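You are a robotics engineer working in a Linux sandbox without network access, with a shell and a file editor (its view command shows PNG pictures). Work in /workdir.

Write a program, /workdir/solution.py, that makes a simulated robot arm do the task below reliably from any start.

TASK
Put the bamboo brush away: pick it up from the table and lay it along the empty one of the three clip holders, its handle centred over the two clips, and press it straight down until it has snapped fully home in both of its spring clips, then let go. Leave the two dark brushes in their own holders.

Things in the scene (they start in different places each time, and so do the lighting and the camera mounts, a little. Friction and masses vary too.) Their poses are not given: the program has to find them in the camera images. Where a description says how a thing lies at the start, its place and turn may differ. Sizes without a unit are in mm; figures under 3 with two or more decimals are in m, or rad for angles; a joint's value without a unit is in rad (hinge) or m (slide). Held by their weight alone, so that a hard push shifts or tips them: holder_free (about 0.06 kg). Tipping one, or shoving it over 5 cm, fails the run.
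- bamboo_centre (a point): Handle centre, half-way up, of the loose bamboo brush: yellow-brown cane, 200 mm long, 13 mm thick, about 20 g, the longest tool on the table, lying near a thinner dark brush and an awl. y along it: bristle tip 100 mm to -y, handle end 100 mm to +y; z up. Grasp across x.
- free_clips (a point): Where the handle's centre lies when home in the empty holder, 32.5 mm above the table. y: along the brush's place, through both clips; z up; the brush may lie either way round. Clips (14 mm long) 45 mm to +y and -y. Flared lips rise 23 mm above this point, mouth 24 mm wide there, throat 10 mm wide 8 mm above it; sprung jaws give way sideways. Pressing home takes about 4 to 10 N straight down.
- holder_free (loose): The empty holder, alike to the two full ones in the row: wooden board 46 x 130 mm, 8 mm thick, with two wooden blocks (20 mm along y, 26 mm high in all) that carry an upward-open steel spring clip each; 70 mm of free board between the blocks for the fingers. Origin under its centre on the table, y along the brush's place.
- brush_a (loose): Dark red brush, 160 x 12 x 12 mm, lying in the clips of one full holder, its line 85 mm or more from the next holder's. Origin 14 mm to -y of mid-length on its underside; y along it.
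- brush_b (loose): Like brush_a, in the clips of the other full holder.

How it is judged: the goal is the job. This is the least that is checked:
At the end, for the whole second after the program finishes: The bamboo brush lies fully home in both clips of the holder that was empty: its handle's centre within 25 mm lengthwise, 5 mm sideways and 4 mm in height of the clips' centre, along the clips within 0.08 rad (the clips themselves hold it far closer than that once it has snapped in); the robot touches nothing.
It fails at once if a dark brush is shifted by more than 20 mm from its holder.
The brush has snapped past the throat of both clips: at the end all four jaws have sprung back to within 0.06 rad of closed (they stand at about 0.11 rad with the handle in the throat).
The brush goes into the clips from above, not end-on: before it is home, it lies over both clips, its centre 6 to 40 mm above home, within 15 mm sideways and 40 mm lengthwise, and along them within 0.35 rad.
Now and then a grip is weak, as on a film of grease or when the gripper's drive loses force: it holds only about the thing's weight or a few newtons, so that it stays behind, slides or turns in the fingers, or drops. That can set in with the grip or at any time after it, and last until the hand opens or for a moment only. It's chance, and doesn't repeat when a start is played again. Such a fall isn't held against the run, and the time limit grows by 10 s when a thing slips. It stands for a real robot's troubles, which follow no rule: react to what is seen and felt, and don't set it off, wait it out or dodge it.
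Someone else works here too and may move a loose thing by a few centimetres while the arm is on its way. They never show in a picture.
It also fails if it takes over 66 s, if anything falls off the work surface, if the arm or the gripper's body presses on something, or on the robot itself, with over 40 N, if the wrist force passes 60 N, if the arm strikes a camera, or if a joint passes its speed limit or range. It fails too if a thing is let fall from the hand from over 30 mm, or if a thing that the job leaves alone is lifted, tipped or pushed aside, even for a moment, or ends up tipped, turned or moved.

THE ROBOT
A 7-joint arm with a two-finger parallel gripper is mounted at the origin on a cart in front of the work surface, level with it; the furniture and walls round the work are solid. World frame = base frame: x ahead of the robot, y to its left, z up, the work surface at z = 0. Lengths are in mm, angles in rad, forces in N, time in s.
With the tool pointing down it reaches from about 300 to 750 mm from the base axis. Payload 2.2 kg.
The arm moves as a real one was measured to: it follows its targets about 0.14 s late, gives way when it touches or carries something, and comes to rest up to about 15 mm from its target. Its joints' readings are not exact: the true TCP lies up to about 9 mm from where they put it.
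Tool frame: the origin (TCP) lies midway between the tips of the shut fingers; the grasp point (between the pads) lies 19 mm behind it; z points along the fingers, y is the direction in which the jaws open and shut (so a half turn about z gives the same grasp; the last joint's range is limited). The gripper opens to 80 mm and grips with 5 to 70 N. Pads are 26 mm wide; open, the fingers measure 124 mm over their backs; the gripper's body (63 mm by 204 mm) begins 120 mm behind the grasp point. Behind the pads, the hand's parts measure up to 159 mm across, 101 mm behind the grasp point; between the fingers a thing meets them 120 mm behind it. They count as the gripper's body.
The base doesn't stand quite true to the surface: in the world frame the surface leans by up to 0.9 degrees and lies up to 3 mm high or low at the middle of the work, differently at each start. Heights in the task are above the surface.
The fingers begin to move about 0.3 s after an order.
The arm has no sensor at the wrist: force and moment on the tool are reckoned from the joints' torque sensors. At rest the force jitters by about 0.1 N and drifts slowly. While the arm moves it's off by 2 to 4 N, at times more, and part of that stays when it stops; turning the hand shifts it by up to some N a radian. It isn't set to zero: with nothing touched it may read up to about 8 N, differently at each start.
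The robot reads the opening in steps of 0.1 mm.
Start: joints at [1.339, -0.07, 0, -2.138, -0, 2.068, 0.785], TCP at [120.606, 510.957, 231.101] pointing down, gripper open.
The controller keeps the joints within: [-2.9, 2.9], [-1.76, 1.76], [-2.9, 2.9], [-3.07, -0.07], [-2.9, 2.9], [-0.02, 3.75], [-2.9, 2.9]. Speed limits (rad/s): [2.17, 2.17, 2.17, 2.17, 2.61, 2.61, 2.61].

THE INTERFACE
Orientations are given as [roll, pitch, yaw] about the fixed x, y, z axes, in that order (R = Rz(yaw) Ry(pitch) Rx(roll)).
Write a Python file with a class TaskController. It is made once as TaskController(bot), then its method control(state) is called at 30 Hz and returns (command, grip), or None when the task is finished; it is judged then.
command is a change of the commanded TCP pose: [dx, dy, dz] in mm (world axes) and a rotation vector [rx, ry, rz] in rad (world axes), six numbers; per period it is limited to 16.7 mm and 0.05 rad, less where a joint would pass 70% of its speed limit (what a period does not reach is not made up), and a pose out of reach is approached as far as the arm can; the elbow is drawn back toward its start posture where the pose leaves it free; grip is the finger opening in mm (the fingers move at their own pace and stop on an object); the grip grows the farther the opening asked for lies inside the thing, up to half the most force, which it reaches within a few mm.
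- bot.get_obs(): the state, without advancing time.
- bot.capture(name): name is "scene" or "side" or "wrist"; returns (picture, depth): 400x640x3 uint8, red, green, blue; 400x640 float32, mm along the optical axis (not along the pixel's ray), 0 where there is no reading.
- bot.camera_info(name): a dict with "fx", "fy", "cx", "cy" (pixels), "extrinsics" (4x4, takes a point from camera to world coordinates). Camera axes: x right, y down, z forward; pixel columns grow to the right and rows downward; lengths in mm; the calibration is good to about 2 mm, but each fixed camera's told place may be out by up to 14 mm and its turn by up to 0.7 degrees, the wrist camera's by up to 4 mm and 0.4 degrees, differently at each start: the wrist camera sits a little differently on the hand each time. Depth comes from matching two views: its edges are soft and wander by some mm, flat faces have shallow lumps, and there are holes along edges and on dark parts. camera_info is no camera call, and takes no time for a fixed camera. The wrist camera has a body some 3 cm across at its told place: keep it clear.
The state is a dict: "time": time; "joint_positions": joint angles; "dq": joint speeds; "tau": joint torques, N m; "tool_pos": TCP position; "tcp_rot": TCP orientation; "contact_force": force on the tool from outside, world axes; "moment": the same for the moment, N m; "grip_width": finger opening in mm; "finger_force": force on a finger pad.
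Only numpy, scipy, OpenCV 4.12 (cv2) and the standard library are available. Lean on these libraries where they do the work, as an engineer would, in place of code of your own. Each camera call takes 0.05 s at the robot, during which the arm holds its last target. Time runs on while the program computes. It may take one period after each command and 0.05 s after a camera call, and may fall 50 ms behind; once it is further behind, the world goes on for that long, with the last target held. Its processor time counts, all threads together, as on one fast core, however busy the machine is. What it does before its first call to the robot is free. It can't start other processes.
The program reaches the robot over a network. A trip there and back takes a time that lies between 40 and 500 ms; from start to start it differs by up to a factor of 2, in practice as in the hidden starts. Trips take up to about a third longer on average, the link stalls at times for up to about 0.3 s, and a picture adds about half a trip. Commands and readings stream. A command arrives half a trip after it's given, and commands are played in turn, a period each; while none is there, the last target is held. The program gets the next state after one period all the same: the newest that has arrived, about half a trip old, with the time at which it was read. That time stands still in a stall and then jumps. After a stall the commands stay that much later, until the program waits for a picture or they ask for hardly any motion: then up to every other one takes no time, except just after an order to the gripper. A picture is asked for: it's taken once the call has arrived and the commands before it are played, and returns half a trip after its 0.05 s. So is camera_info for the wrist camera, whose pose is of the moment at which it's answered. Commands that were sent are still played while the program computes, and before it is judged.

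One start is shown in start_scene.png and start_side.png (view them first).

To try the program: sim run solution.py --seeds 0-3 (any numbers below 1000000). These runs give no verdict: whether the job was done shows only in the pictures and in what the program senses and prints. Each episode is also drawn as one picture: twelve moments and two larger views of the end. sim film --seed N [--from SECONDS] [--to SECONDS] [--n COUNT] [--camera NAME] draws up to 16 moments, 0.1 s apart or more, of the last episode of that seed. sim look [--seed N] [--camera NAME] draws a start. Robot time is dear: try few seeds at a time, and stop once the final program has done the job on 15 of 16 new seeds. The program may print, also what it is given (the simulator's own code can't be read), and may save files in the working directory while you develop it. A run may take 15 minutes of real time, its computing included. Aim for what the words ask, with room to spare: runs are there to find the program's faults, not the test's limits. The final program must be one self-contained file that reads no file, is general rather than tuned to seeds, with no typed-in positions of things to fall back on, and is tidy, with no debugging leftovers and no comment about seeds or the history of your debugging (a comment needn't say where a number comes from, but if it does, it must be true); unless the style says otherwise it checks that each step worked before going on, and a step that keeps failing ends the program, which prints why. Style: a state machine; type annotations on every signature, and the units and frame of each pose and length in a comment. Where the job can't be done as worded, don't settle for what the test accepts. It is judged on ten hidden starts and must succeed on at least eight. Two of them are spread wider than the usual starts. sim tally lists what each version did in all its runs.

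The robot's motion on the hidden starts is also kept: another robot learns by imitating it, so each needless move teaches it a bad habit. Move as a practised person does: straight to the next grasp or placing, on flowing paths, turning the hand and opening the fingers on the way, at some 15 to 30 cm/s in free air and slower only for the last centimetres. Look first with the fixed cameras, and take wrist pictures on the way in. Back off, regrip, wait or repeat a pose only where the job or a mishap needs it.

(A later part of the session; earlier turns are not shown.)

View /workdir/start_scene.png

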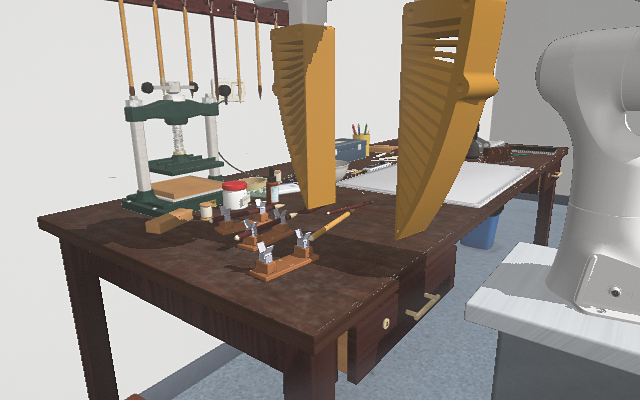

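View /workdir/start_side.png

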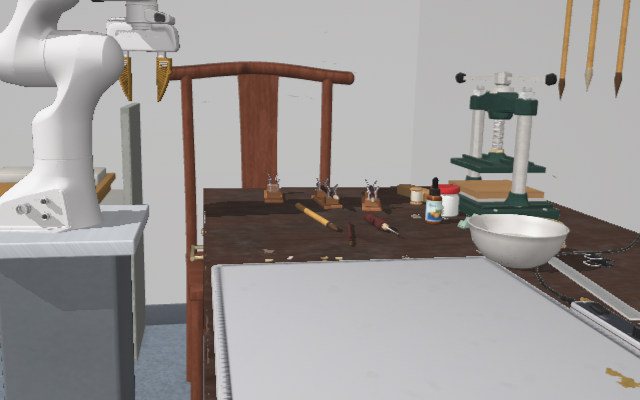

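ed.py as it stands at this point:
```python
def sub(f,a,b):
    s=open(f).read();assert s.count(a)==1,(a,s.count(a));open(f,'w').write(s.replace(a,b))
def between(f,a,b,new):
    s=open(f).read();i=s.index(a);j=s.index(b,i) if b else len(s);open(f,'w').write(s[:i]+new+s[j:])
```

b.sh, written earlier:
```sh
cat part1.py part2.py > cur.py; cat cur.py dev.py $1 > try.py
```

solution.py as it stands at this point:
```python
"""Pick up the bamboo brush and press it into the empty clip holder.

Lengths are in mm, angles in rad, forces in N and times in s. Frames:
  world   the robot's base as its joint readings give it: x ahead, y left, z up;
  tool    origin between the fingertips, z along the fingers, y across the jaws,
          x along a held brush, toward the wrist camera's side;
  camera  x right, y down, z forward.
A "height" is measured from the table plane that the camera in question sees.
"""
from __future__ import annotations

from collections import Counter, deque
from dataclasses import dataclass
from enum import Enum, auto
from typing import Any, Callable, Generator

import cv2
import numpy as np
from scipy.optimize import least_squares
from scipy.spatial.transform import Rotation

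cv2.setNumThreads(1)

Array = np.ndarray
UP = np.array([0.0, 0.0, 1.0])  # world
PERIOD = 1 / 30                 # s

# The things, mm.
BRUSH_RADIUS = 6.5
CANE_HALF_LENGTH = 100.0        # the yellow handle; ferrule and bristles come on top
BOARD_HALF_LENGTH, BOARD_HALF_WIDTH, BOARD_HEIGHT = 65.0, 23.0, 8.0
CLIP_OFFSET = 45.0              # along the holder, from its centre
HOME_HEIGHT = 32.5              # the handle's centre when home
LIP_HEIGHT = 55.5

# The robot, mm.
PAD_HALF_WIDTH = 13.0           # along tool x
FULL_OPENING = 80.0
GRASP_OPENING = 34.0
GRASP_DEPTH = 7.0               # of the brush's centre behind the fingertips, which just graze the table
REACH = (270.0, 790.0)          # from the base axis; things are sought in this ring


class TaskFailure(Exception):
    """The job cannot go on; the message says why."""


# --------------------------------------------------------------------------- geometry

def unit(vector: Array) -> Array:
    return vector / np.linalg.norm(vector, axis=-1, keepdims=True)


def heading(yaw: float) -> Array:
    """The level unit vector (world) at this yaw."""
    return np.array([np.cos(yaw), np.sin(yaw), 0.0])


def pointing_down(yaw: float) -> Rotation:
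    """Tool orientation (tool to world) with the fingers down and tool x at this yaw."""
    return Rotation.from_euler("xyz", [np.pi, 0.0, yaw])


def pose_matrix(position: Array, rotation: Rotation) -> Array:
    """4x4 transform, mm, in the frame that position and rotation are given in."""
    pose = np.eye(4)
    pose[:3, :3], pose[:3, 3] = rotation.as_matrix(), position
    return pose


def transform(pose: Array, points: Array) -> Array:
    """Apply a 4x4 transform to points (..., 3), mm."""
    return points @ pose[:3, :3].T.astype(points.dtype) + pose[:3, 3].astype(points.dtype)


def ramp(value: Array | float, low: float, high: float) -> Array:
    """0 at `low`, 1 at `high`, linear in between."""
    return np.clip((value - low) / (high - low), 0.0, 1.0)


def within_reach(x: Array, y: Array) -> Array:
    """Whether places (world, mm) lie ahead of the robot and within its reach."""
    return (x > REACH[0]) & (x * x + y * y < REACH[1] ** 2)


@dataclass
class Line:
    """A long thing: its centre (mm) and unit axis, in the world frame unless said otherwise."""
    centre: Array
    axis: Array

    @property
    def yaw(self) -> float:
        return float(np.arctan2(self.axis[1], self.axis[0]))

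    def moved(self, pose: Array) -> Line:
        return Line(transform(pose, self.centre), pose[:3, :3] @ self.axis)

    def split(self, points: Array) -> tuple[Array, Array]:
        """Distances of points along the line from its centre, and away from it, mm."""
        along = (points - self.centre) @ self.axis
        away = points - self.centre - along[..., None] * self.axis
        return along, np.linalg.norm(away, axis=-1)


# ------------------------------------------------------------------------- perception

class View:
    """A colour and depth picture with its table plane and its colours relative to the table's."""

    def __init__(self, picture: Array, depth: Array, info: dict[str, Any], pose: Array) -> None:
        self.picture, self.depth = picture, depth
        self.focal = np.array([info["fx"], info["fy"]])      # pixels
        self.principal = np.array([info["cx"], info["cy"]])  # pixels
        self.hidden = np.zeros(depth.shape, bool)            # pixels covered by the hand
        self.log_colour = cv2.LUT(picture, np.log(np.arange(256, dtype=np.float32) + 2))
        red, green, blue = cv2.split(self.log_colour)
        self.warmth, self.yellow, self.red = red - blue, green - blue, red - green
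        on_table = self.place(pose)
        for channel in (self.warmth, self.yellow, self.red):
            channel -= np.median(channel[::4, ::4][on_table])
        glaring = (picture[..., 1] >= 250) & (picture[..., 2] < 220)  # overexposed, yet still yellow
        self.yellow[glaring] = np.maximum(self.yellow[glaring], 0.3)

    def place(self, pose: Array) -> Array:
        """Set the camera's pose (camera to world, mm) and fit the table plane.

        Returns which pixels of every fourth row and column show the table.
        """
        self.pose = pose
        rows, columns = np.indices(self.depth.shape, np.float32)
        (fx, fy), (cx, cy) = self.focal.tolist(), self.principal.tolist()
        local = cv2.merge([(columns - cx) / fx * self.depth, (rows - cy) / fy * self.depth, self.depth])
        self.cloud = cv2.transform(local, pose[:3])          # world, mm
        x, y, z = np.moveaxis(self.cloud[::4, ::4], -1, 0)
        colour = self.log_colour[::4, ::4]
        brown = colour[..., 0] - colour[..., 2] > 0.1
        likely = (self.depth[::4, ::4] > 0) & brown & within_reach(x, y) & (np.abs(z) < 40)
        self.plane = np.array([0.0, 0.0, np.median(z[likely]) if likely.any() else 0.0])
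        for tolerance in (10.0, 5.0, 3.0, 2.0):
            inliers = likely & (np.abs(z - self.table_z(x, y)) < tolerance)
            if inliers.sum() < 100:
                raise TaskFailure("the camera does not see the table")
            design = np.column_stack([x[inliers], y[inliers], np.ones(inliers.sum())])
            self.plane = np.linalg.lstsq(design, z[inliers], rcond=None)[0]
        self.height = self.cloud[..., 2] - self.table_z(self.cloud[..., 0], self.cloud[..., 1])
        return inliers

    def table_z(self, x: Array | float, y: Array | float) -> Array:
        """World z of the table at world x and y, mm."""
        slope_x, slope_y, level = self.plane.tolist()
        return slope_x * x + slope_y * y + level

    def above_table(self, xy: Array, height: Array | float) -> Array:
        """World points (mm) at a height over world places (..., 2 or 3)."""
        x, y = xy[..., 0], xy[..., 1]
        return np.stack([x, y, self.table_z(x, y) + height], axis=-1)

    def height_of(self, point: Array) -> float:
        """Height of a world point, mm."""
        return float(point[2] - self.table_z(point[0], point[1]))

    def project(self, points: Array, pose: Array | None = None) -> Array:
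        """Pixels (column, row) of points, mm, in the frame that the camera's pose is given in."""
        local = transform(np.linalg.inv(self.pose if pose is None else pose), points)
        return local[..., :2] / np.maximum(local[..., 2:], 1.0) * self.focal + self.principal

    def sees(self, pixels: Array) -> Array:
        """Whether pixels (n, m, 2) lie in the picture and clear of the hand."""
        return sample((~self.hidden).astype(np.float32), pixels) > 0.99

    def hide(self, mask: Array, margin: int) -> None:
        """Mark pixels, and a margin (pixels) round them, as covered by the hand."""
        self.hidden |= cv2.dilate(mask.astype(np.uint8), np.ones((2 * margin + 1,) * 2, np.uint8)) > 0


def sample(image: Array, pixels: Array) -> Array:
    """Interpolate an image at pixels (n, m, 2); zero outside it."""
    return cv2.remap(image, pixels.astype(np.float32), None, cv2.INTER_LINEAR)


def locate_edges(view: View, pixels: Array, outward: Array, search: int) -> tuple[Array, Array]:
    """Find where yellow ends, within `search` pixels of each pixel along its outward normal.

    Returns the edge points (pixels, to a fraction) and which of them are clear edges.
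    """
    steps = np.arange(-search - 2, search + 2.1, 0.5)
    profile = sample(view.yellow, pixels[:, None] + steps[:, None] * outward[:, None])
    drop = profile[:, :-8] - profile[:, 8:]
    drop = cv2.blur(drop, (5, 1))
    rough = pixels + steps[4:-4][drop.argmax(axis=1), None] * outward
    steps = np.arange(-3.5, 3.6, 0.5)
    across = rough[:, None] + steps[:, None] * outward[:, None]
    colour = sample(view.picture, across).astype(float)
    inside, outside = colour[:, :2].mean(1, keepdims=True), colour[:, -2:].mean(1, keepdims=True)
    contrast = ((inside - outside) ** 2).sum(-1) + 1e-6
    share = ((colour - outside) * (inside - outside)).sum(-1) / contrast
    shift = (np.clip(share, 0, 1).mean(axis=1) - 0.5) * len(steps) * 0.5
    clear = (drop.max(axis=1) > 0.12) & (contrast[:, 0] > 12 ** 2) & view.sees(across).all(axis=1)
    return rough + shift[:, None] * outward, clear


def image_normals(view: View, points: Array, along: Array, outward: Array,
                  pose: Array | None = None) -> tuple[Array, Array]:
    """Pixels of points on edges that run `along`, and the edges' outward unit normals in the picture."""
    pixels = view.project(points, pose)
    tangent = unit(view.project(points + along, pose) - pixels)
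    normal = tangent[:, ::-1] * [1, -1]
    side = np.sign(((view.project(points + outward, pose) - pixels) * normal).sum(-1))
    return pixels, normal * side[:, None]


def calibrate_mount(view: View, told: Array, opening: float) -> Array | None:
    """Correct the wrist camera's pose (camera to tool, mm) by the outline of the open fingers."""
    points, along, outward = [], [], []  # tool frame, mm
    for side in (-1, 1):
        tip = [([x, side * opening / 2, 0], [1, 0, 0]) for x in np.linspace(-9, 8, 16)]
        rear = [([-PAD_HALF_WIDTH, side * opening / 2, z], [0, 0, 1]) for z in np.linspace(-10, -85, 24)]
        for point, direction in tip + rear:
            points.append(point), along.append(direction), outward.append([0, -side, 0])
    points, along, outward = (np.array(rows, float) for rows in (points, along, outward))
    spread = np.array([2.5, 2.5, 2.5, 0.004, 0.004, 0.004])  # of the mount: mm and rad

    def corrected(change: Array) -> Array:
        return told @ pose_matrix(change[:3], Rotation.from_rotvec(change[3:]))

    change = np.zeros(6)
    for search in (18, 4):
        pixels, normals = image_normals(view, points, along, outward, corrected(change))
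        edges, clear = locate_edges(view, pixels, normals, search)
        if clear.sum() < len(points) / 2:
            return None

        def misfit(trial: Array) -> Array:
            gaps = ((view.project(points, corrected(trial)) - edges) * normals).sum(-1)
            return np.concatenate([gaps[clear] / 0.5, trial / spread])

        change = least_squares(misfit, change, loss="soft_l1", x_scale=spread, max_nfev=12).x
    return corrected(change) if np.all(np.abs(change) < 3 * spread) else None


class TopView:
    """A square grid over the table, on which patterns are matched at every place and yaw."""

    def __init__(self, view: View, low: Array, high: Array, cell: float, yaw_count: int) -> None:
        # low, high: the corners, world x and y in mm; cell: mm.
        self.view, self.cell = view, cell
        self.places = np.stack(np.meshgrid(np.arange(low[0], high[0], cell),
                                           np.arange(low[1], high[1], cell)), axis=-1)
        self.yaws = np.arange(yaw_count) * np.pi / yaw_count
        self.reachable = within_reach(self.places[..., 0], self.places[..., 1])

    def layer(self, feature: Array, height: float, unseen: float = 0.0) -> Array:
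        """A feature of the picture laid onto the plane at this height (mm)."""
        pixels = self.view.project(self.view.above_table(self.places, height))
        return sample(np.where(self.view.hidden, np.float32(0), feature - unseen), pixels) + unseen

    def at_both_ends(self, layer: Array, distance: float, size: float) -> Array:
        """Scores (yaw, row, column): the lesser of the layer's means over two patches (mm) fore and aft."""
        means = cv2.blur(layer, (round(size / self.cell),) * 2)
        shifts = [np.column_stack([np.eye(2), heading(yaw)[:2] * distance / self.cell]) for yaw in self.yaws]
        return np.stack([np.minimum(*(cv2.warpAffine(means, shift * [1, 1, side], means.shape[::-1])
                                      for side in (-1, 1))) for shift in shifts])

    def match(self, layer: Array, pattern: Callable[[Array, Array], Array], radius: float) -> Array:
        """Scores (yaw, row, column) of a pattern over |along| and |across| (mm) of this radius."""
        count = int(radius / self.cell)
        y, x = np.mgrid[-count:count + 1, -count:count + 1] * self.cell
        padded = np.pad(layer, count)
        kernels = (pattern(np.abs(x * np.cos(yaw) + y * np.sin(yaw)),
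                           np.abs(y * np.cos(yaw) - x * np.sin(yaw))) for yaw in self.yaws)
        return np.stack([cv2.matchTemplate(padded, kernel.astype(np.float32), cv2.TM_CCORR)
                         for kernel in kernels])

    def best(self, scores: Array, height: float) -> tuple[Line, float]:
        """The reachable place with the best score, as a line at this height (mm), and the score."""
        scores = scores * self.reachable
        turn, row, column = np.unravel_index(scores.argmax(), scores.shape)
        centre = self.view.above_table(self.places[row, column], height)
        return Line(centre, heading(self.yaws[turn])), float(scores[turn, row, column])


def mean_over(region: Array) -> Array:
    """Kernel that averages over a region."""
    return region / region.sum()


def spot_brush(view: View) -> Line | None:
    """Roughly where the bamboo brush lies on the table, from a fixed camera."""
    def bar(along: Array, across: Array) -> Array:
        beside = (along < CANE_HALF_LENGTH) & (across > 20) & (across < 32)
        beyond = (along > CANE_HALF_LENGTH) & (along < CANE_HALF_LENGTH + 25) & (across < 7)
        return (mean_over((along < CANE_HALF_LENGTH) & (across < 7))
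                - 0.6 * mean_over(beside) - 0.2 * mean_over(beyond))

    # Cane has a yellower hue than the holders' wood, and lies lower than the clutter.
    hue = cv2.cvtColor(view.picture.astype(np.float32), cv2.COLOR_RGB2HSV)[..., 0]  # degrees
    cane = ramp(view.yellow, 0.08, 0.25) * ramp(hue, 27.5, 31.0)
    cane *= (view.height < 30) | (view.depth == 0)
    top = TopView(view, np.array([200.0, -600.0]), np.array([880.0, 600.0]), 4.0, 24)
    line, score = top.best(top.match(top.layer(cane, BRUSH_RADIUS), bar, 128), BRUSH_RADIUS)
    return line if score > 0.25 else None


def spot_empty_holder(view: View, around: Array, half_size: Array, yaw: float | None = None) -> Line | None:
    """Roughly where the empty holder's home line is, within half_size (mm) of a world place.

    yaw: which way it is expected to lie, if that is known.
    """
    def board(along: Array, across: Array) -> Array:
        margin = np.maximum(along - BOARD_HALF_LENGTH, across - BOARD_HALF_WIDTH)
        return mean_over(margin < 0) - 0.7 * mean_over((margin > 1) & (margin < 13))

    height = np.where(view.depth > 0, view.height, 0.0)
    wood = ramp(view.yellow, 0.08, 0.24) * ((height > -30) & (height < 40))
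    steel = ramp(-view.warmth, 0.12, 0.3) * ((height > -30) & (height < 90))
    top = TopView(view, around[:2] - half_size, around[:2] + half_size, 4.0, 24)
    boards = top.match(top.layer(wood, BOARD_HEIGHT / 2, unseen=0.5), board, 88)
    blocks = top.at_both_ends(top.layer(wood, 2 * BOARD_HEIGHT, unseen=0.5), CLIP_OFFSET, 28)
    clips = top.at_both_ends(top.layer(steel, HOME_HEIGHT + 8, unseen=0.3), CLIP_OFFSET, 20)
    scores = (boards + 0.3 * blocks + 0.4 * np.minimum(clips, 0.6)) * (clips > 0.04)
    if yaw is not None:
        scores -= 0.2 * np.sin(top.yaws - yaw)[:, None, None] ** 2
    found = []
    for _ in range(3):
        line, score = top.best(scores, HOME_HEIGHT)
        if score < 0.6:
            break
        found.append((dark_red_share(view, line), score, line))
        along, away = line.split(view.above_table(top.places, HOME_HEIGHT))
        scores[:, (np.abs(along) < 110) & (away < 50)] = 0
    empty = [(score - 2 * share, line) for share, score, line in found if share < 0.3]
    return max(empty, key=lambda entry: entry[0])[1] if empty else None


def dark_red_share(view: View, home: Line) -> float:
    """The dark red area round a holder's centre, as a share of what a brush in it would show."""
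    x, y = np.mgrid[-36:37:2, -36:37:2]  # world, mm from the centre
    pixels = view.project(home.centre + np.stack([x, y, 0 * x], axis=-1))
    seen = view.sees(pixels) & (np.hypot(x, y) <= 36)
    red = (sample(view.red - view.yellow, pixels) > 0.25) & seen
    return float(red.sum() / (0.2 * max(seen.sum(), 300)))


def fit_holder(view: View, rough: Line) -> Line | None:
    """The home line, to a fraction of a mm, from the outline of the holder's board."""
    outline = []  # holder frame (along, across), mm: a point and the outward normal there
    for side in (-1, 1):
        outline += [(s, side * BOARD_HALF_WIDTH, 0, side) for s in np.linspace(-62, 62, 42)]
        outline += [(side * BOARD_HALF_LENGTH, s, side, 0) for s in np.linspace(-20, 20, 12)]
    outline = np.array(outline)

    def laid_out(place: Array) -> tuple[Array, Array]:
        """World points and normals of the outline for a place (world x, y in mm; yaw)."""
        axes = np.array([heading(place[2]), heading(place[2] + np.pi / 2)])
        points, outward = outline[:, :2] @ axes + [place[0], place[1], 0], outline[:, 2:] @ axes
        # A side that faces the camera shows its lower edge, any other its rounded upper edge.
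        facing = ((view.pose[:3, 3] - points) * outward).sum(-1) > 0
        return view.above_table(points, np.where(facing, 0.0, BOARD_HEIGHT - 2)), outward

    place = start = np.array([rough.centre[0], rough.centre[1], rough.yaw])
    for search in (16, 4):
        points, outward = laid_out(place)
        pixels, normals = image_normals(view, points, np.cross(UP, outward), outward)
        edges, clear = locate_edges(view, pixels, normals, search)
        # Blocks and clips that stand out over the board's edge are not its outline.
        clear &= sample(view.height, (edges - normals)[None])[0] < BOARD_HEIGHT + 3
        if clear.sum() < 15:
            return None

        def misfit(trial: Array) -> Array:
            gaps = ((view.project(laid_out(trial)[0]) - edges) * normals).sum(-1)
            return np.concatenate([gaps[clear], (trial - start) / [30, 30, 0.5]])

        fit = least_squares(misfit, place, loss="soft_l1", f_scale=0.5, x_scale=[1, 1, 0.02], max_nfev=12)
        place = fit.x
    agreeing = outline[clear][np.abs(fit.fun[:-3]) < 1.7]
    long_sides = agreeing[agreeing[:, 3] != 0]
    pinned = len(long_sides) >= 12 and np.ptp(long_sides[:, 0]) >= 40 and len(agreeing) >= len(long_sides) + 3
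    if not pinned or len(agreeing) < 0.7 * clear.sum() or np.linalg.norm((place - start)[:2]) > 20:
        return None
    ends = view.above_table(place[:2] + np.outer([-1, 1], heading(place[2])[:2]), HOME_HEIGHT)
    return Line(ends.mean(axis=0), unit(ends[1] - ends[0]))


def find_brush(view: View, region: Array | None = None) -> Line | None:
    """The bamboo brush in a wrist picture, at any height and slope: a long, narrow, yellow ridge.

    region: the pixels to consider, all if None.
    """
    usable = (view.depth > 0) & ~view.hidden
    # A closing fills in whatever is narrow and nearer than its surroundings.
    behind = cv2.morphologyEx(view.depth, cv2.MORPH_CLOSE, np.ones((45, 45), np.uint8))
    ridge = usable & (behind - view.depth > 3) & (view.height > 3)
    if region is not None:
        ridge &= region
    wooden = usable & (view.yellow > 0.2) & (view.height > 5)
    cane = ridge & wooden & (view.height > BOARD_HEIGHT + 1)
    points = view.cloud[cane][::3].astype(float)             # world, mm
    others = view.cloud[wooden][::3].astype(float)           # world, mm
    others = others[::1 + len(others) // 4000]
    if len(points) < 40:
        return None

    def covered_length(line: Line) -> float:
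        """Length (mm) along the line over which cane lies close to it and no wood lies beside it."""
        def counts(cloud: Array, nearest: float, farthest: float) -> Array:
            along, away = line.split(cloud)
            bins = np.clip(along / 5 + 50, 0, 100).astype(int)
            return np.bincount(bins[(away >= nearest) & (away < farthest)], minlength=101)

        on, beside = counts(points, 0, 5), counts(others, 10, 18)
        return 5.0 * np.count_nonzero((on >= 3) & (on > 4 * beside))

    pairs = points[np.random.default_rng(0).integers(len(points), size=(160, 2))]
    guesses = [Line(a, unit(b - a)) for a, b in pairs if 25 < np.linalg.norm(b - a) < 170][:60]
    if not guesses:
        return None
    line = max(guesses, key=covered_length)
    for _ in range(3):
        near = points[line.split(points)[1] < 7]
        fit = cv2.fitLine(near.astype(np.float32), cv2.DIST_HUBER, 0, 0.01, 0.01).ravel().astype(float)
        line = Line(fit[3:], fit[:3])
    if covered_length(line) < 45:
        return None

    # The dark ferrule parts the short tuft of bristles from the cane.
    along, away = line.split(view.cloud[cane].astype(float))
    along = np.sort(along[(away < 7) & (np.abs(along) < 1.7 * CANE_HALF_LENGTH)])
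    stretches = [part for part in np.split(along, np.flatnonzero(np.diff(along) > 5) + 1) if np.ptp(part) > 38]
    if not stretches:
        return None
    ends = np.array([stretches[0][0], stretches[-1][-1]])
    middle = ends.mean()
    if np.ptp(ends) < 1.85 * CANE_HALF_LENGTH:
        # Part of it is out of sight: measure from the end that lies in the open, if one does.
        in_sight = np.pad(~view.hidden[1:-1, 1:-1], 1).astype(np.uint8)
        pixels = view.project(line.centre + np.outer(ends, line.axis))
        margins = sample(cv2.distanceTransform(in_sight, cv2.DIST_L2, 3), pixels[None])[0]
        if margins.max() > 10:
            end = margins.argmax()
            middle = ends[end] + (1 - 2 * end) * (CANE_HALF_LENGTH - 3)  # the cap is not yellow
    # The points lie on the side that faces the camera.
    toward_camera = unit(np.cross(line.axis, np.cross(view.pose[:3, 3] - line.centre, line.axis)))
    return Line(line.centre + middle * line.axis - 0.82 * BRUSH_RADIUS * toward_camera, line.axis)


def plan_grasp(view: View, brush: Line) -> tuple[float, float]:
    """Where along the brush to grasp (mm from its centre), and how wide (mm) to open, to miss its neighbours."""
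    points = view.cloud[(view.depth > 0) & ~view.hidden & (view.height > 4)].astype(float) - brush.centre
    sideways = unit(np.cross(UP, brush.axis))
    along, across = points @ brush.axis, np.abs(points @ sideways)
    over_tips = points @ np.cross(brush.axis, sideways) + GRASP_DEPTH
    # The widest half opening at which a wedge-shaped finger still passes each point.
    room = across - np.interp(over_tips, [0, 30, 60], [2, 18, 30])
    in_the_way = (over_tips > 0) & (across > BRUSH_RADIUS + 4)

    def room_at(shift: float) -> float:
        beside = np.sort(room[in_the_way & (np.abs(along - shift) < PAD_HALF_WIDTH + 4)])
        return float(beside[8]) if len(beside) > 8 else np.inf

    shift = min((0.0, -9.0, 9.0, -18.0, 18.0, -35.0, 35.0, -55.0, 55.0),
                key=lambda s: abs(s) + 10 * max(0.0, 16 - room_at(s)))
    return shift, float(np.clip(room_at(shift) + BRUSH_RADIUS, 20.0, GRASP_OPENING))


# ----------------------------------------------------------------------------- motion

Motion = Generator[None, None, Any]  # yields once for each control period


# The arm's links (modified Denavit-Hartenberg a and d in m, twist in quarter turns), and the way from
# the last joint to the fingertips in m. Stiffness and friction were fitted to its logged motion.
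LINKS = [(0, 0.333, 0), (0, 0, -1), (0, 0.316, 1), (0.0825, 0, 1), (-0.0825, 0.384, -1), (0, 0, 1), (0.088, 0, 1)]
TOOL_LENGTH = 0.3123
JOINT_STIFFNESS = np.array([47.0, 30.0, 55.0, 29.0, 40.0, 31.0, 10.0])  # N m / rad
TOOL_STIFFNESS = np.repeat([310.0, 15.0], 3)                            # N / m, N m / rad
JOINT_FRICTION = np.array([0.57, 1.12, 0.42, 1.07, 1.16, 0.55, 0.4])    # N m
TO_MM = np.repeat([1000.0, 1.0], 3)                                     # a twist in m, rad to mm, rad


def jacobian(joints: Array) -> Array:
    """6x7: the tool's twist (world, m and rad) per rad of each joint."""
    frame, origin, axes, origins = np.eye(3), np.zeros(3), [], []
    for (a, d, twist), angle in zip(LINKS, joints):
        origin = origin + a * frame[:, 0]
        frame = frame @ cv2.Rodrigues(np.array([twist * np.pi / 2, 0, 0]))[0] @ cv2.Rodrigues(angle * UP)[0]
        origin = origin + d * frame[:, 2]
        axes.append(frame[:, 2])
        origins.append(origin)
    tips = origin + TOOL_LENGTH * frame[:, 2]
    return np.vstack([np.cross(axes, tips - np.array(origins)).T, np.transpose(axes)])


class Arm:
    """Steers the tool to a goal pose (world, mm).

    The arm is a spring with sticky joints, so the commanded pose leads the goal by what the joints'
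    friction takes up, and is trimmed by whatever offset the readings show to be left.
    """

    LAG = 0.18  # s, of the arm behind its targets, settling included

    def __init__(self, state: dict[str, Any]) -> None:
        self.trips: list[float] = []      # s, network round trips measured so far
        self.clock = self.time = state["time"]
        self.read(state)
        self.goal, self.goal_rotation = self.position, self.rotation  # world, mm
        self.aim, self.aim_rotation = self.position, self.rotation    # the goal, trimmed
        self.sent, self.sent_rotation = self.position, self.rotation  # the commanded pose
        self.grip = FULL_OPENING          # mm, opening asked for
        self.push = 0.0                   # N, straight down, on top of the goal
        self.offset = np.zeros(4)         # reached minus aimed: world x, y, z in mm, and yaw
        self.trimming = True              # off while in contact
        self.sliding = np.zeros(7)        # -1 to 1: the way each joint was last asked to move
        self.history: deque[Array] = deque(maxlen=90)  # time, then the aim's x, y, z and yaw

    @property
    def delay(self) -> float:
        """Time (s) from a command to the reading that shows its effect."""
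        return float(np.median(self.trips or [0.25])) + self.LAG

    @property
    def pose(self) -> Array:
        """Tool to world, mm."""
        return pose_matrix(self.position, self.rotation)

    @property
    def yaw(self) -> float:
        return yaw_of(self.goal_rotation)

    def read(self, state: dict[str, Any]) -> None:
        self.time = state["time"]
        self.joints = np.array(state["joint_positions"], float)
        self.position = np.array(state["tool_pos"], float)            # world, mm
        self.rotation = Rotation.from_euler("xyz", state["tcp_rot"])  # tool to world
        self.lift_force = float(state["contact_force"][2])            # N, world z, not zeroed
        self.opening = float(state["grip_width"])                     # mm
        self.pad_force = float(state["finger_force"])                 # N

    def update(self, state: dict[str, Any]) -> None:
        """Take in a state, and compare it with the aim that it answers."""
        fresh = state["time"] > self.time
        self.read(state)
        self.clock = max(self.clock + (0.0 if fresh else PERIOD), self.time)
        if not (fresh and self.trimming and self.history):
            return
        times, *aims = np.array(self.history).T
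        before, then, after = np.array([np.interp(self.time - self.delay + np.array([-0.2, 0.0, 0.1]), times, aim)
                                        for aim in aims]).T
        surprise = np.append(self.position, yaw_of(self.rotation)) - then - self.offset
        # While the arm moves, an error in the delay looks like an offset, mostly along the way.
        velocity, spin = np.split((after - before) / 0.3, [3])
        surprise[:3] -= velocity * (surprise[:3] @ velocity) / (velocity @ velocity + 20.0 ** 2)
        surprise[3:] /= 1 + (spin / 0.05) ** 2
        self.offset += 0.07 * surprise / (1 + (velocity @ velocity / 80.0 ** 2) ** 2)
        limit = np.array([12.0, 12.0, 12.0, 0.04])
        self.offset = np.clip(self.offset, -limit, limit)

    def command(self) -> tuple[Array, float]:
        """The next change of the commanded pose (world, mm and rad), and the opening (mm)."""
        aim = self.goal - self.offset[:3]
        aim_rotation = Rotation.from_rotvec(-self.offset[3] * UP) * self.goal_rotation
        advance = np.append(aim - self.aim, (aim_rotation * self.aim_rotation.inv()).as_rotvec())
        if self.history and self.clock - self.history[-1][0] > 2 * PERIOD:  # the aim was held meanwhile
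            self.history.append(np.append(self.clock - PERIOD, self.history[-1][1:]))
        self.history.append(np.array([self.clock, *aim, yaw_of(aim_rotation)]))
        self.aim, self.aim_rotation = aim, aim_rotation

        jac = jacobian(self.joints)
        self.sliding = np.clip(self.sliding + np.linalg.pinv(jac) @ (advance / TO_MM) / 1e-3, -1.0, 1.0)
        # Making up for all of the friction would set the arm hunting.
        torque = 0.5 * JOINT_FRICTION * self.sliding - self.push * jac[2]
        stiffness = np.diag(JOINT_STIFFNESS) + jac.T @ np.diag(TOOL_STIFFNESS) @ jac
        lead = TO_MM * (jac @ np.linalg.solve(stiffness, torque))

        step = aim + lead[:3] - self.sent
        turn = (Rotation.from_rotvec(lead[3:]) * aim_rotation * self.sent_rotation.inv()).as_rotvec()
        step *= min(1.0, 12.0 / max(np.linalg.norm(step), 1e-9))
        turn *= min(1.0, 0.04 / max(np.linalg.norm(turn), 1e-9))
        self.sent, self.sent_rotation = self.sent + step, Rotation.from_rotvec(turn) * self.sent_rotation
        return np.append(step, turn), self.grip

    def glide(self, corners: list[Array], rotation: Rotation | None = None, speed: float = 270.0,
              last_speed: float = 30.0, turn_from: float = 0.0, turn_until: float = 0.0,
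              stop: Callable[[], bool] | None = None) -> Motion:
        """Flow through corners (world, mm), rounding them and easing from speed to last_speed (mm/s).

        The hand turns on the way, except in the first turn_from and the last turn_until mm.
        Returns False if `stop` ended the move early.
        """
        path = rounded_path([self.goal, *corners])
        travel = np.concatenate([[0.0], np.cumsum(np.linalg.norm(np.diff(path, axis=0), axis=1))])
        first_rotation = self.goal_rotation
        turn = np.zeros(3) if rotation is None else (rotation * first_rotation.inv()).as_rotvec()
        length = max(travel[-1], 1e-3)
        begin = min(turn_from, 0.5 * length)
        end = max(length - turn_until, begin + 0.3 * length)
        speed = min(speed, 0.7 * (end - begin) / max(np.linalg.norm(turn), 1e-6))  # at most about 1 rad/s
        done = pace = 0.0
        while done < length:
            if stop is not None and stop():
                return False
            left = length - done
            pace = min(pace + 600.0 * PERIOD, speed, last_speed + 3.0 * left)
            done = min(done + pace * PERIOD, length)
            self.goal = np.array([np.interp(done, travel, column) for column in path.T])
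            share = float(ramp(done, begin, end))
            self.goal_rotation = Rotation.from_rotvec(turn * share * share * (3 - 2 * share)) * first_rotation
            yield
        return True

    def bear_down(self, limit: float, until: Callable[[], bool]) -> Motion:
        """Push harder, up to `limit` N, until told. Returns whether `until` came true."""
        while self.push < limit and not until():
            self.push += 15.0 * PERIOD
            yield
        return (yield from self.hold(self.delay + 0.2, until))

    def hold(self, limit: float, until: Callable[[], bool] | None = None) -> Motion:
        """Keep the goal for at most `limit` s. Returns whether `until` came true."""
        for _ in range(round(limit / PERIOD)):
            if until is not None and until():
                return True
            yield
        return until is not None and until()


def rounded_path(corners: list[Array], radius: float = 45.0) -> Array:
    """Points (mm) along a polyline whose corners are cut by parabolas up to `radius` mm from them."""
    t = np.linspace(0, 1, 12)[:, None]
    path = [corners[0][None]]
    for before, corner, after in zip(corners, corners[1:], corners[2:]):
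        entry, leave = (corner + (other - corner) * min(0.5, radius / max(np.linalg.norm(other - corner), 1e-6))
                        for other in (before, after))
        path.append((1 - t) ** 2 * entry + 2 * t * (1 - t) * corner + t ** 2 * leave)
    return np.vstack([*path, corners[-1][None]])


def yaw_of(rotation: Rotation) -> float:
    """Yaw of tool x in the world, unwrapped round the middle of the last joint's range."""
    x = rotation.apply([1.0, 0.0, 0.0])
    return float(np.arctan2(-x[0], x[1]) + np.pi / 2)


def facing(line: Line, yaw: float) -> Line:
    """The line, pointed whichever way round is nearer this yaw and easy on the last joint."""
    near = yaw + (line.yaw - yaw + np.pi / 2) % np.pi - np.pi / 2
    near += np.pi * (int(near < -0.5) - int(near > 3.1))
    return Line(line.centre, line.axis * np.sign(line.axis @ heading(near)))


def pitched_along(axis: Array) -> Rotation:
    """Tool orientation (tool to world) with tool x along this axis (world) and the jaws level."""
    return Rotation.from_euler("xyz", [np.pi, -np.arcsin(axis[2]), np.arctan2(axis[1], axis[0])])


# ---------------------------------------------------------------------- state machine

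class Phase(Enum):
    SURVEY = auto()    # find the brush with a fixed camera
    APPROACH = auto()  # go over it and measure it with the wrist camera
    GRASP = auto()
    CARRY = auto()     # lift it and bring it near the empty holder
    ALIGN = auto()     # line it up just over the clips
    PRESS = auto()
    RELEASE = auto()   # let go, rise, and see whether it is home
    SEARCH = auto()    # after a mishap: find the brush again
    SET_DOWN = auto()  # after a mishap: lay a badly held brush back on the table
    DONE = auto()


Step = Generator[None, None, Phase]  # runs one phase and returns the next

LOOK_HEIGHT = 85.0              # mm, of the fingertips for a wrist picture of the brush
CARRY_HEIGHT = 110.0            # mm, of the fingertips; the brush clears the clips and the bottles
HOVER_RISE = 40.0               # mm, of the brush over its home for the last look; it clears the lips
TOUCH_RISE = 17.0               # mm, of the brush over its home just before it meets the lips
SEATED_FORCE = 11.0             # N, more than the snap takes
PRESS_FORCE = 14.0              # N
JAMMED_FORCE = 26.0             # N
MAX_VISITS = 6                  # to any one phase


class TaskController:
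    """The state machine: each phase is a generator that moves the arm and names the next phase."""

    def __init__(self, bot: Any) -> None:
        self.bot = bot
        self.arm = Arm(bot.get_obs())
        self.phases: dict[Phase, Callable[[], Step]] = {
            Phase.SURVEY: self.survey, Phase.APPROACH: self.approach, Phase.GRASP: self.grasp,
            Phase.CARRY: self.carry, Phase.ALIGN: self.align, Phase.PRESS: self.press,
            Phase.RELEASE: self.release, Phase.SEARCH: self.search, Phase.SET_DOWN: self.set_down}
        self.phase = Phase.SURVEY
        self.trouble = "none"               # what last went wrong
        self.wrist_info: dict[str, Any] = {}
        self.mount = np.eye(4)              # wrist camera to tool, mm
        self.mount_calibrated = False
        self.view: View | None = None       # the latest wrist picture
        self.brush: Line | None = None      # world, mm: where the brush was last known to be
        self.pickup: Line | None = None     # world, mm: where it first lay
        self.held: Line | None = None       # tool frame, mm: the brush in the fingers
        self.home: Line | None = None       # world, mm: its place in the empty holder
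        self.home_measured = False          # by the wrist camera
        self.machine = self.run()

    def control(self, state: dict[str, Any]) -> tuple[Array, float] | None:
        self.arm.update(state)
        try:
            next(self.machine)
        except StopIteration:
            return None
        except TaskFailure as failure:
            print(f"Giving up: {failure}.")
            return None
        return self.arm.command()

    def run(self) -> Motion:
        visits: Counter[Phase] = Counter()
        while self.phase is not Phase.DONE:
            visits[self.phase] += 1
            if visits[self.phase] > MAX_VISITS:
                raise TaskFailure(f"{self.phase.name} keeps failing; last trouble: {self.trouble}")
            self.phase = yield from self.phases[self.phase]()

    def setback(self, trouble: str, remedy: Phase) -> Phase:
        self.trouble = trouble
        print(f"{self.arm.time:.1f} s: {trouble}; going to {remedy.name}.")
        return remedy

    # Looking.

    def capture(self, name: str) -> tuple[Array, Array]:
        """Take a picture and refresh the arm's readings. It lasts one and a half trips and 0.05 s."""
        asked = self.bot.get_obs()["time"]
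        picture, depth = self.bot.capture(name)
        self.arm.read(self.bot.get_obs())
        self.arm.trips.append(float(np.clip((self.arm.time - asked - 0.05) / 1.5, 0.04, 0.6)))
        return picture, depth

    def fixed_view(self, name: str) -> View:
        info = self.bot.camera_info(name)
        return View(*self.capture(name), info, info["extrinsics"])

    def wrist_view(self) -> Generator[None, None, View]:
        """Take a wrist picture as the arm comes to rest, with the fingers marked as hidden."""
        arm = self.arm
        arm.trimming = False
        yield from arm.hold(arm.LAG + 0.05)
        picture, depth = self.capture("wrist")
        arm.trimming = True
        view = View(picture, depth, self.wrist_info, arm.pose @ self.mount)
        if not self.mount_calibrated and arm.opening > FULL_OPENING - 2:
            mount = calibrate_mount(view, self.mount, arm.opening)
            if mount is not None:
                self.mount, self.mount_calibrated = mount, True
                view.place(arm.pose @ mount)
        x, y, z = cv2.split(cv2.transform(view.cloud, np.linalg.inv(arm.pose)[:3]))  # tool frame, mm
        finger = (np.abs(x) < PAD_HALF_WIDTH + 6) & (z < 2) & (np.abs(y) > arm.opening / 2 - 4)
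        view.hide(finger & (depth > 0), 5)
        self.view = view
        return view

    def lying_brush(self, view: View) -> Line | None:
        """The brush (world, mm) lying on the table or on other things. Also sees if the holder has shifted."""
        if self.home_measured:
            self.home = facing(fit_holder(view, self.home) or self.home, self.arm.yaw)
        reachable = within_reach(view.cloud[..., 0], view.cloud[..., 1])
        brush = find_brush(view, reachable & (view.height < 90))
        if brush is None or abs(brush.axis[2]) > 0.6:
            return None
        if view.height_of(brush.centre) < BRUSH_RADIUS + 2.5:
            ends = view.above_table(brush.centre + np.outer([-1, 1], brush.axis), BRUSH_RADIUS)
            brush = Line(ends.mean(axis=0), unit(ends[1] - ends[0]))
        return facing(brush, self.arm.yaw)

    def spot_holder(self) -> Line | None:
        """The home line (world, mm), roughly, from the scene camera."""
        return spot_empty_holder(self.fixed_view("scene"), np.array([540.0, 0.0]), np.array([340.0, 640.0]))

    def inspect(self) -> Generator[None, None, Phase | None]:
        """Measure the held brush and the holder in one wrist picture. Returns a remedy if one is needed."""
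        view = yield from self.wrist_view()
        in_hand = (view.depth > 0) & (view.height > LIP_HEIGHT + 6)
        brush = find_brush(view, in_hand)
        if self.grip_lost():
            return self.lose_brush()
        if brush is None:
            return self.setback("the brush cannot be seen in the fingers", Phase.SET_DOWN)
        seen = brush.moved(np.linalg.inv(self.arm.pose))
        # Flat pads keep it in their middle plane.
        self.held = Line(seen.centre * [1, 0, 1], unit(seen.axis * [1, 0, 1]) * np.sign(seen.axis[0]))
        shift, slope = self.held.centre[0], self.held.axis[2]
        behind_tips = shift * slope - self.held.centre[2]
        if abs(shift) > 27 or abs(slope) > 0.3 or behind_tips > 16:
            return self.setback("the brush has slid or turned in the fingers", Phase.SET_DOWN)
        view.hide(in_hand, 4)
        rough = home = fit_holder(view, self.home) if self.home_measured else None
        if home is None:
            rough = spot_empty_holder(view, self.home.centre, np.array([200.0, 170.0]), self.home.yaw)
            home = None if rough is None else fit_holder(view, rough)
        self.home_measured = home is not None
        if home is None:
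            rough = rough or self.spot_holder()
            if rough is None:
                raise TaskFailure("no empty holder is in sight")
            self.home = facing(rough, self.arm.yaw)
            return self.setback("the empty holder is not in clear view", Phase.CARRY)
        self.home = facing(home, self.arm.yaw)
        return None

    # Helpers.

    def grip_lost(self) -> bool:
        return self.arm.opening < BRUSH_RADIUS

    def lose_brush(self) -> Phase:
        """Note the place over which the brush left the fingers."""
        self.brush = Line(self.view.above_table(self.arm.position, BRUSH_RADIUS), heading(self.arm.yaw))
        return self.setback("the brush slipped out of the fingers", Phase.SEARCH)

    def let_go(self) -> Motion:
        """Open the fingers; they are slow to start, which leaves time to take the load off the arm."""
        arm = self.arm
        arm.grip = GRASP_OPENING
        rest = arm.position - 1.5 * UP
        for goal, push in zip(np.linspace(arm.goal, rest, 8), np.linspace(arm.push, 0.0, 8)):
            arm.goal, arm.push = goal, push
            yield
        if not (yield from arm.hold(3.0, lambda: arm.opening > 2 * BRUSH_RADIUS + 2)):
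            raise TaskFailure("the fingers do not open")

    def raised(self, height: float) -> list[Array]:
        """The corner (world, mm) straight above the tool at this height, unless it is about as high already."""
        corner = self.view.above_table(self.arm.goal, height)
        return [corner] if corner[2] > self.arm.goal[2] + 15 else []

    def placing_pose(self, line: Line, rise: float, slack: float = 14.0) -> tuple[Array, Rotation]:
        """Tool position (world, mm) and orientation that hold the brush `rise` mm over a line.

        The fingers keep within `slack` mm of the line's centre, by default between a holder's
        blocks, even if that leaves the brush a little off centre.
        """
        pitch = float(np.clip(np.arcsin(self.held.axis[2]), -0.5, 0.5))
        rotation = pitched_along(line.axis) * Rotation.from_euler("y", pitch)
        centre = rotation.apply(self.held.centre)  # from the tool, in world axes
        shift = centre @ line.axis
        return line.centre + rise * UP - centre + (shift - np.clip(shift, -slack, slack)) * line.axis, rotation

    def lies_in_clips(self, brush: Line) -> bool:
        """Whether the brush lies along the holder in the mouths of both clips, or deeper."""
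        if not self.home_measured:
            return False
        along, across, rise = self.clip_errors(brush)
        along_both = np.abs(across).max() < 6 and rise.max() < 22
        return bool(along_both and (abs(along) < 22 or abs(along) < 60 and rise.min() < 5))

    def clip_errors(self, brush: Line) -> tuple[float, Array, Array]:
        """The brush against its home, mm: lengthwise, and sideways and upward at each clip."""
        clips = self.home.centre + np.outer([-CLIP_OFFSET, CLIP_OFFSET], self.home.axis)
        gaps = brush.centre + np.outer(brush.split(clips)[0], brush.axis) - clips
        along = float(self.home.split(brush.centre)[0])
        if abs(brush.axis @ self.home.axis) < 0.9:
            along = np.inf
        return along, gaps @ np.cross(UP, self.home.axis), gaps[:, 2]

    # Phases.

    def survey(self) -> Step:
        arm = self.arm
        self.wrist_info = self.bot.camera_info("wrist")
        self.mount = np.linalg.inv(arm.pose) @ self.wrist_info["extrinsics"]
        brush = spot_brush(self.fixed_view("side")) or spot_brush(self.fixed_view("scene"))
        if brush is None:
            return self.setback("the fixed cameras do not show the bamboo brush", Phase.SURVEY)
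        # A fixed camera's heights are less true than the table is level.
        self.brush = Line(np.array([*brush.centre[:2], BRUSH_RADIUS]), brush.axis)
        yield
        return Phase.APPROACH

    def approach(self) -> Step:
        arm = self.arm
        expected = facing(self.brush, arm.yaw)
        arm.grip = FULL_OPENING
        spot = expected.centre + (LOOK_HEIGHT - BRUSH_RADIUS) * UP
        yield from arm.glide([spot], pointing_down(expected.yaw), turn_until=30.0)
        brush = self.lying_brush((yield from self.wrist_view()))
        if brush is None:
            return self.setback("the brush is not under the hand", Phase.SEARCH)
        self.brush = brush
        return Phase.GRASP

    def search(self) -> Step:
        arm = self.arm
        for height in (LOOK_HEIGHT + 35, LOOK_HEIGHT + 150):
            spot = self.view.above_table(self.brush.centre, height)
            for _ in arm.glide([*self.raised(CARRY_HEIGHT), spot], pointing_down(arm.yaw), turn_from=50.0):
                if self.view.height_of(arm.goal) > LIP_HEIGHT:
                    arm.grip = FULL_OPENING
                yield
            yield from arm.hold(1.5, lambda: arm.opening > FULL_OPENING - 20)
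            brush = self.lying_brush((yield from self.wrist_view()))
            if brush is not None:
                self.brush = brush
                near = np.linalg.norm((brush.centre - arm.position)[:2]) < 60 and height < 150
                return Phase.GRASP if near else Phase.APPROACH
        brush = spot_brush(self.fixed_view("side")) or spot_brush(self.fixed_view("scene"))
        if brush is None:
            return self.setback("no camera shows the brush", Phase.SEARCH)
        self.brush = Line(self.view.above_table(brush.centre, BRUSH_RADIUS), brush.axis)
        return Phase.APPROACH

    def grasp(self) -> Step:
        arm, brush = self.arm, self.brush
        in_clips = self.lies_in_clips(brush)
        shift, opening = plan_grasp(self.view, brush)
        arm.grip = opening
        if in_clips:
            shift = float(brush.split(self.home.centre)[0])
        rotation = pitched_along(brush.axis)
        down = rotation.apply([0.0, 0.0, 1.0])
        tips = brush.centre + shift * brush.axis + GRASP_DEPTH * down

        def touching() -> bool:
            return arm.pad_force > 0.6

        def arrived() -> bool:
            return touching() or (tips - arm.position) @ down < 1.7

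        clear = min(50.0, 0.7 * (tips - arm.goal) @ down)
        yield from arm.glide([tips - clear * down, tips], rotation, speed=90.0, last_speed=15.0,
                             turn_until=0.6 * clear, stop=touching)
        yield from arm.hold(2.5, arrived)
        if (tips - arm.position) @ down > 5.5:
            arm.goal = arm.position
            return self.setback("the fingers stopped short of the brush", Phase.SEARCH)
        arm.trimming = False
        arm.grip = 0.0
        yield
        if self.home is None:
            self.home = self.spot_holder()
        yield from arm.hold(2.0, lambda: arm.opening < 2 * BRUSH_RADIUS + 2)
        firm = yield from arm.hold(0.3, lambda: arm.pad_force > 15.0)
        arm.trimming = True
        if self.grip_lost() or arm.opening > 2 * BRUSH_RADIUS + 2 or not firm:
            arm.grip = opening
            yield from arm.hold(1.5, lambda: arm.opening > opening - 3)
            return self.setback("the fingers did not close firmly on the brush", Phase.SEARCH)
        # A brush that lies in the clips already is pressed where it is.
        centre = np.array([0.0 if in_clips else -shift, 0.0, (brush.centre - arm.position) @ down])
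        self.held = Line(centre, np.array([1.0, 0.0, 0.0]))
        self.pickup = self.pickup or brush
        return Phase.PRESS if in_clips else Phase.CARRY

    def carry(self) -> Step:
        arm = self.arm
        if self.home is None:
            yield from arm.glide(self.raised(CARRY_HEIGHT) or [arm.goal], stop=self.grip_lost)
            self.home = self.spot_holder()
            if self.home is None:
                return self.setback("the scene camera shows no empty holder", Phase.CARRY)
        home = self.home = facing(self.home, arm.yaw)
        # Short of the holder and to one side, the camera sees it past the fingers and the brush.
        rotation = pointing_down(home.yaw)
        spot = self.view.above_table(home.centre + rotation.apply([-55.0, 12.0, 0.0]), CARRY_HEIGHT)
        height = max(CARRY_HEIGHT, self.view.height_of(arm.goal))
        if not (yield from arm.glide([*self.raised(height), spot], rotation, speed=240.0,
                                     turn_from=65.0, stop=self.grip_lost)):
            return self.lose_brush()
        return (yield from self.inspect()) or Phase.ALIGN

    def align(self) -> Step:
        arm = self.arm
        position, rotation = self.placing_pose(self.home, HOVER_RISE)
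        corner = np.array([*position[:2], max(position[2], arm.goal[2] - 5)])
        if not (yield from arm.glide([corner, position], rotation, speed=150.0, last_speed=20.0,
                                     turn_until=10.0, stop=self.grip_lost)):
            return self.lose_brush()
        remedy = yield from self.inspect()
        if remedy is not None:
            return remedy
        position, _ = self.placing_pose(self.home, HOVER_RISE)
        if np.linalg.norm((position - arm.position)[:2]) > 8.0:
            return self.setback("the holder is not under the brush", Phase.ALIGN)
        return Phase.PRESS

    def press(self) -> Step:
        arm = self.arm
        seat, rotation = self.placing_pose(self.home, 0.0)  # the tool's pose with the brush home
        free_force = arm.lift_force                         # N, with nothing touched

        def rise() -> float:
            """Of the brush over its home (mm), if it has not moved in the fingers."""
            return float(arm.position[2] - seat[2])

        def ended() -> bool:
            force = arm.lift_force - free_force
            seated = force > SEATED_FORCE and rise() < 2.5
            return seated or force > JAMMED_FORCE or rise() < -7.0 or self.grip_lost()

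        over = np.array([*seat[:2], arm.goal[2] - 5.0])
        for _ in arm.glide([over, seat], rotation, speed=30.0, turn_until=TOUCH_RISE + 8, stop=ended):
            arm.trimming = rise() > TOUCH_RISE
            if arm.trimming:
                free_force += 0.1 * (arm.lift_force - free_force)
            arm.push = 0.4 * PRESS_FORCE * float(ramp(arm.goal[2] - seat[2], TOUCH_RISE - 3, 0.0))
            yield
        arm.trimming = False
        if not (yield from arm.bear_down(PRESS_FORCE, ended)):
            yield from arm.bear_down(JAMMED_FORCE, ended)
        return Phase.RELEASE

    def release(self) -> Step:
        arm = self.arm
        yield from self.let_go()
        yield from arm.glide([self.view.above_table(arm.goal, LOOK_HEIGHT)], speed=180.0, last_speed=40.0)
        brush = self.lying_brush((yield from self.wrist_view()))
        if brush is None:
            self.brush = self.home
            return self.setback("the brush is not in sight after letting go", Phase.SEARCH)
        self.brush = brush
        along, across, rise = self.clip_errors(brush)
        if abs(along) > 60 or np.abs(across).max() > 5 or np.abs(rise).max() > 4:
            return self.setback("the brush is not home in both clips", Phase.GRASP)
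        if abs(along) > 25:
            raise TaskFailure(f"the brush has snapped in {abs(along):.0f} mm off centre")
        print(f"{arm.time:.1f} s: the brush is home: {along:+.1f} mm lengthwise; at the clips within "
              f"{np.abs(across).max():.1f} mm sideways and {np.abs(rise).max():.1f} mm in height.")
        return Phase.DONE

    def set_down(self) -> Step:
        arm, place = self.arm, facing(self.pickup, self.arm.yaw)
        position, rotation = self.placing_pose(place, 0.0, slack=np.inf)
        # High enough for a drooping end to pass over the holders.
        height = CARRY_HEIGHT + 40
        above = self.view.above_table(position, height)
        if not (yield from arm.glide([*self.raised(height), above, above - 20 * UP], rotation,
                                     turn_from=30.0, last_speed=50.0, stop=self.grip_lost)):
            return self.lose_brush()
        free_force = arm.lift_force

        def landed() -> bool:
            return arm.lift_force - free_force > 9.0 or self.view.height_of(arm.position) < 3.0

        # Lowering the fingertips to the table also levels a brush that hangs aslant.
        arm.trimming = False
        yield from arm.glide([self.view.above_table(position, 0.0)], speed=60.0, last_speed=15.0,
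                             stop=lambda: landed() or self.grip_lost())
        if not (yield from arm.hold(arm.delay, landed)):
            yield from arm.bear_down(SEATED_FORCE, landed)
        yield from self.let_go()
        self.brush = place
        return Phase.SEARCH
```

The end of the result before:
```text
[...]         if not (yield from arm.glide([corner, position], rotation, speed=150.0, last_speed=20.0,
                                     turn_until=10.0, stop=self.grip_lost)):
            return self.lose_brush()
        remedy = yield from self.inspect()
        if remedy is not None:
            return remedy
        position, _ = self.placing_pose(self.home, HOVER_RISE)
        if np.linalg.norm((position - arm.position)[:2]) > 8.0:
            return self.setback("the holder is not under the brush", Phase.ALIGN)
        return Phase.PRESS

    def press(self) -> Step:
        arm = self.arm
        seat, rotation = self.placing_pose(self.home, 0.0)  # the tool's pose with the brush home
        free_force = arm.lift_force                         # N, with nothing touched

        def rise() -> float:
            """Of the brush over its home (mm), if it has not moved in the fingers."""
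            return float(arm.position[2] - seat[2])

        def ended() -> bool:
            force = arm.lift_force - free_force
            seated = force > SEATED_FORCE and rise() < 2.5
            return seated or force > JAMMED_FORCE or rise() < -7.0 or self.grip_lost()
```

```bash
cd /workdir; python3 - <<'E'
from ed import *
f='part1.py'
between(f,"    points, along, outward = [], [], []","    spread =",'''    outline = []  # tool frame, mm: a point on a pad's edge, the edge's direction, and the way out of the finger
    for side in (-1, 1):
        y, inward = side * opening / 2, (0, -side, 0)
        outline += [((x, y, 0), (1, 0, 0), inward) for x in np.linspace(-9, 8, 16)]
        outline += [((-PAD_HALF_WIDTH, y, z), (0, 0, 1), inward) for z in np.linspace(-10, -85, 24)]
    points, along, outward = np.array(outline).transpose(1, 0, 2)
''')
sub(f,"        facing = ((view","        faces_camera = ((view");sub(f,"np.where(facing, 0.0","np.where(faces_camera, 0.0")
sub(f,"region: Array | None = None) -> Line | None:","region: Array) -> Line | None:")
sub(f,"the pixels to consider, all if None.","the pixels to consider.")
sub(f,'''    ridge = usable & (behind - view.depth > 3) & (view.height > 3)
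    if region is not None:
        ridge &= region
''','''    ridge = region & (behind - view.depth > 3)
''')
sub(f,'''        self.warmth, self.yellow''','''        # Ratios of the colours, unlike the colours themselves, hardly change in a shadow.
        self.warmth, self.yellow''')
sub(f,'''    def __init__(self, picture: Array, depth: Array, info: dict[str, Any], pose: Array) -> None:
''','''    def __init__(self, picture: Array, depth: Array, info: dict[str, Any], pose: Array) -> None:
        # depth: mm along the optical axis; pose: camera to world, mm.
''')
sub(f,'''    def moved(self, pose: Array) -> Line:
''','''    def moved(self, pose: Array) -> Line:
        """The line in the frame that this 4x4 transform (mm) leads to."""
''')
sub(f,'''"""The home line, to a fraction of a mm, from the outline of the holder's board."""''','''"""The home line (world, mm), refined by fitting the outline of the holder's board."""''')
sub(f,'"""Roughly where the bamboo brush lies on the table, from a fixed camera."""','"""Roughly where the bamboo brush lies on the table (world, mm), from a fixed camera."""')
sub(f,'''"""The bamboo brush in a wrist picture, at any height and slope: a long, narrow, yellow ridge.''','''"""The bamboo brush (world, mm) in a wrist picture, at any height: a long, narrow, yellow ridge.''')
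sub(f,'''"""Where along the brush to grasp (mm from its centre), and how wide (mm) to open, to miss its neighbours."""''','''"""Where to grasp the brush (mm along it from its centre) and how wide to open (mm), to miss its neighbours."""''')
f='part2.py'
between(f,"        arm.trimming = False\n        arm.grip = 0.0","        # A brush that lies in the clips already",'''        if not (yield from self.close_on_brush(opening)):
            return self.setback("the fingers did not close firmly on the brush", Phase.SEARCH)
''')
sub(f,'''    def let_go(self)''','''    def close_on_brush(self, opening: float) -> Generator[None, None, bool]:
        """Grip, once more if the grip feels weak. On failure the fingers are left at `opening` (mm)."""
        arm = self.arm
        arm.trimming = False
        for _ in range(2):
            arm.grip = 0.0
            yield
            if self.home is None:  # the fingers take as long as this picture, and hide no holder from here
                self.home = self.spot_holder()
            narrow = yield from arm.hold(2.0, lambda: arm.opening < 2 * BRUSH_RADIUS + 2)
            firm = yield from arm.hold(0.3, lambda: arm.pad_force > 15.0)
            on_brush = narrow and not self.grip_lost()
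            if on_brush and firm:
                break
            arm.grip = opening
            yield from arm.hold(1.5, lambda: arm.opening > opening - 3)
            if not on_brush:
                break
        arm.trimming = True
        return on_brush and firm

    def let_go(self)''')
sub(f,"# the fingers take as long as this picture, and hide no holder from here","# the fingers close meanwhile, and the hand is out of the picture's way")
sub(f,'''    def yaw(self) -> float:
        return yaw_of(self.goal_rotation)''','''    def yaw(self) -> float:
        """Of the goal, world."""
        return yaw_of(self.goal_rotation)''')
sub(f,'''        tips = brush.centre + shift * brush.axis + GRASP_DEPTH * down
''','''        tips = brush.centre + shift * brush.axis + GRASP_DEPTH * down  # world, mm
''')
sub(f,'''        clear = min(50.0, 0.7 * (tips - arm.goal) @ down)
''','''        clear = min(50.0, 0.7 * (tips - arm.goal) @ down)  # mm, the straight last stretch
''')
sub(f,'''        spot = expected.centre + (LOOK_HEIGHT - BRUSH_RADIUS) * UP
''','''        spot = expected.centre + (LOOK_HEIGHT - BRUSH_RADIUS) * UP  # world, mm
''')
sub(f,'''            spot = self.view.above_table(self.brush.centre, height)
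''','''            spot = self.view.above_table(self.brush.centre, height)  # world, mm
''')
sub(f,'''[-55.0, 12.0, 0.0]), CARRY_HEIGHT)
''','''[-55.0, 12.0, 0.0]), CARRY_HEIGHT)  # world, mm
''')
sub(f,'''        position, rotation = self.placing_pose(self.home, HOVER_RISE)
''','''        position, rotation = self.placing_pose(self.home, HOVER_RISE)  # world, mm
''')
sub(f,"# the tool's pose with the brush home","# the tool with the brush home: world, mm")
sub(f,'''slack=np.inf)
''','''slack=np.inf)  # world, mm
''')
sub(f,'''        rest = arm.position - 1.5 * UP
''','''        rest = arm.position - 1.5 * UP  # world, mm
''')
sub(f,'''        behind_tips = shift * slope - self.held.centre[2]
''','''        behind_tips = shift * slope - self.held.centre[2]  # mm, between the pads
''')
sub(f,'''        self.joints = np.array(state["joint_positions"], float)
''','''        self.joints = np.array(state["joint_positions"], float)       # rad
''')
sub(f,'''from the scene camera."""''','''from the scene camera's view of the whole reach."""''')
E
cat > hE.py <<'E'
_pa=pitched_along;_n=[]
def pitched_along(a):
    _n.append(1);return _pa(a)*Rotation.from_euler('y',0.2 if len(_n)==1 else 0.)
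def HOOK(s,st,r):
    if r[1]==0 and not hasattr(s,'t0'): s.t0=1
    if r[1]>0 and hasattr(s,'t0'): s.t0=2
    if getattr(s,'t0',0)==1: return r[0],12.8
    return r
E
sh b.sh; cp cur.py solution.py; cat cur.py dev.py hE.py > tryE.py; sim run tryE.py --seeds 15
```

```text
seed 15: ran (21.66 s, 0.34 s of it while the program computed)
  peaks (forces smoothed over 0.04 s; joint_speed as a share of its limit): {'wrist_N': 15.87, 'joint_speed': 0.46}
  printed:
    0.0 SURVEY w80.5 f0 | brush [ 556.  -128.     6.5] 1.833 0.000
    1.0 APPROACH w80.5 f0
    4.8 GRASP w80.0 f0 | brush [ 560.2 -141.3    4.8] 1.909 0.005 | b room -1 fit [] found []
    10.6 CARRY w10.9 f16 | home [560.  212.   23.9] 1.440 0.000 | held [-0.   0.  -5.6] 0.000 0.000
    13.0 ALIGN w10.6 f35 | home [582.3 208.1  35.4] 1.428 0.005 | held [-4.9 -0.  -6.6] -0.000 0.219 | b room -1 fit [] found []
    15.1 PRESS w10.6 f35 | home [581.8 209.1  35.8] 1.428 0.006 | held [-4.5  0.  -6.6] -0.000 0.220 | b room -1 fit [] found []
    17.6 RELEASE w10.6 f35
    20.1 s: the brush is home: -2.0 mm lengthwise; at the clips within 0.9 mm sideways and 0.2 mm in height.
    19.4 DONE w34.0 f0 | brush [582.1 206.7  35.7] 1.430 0.008 | home [582.5 208.7  35.8] 1.413 0.005 | b room -1 fit [] found []
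    /workdir/d/r_20455340.pk mount True [0.47 2.77 2.13]
seed 15 drawn, picture: /workdir/pics/film_28_15.png
1 run
```

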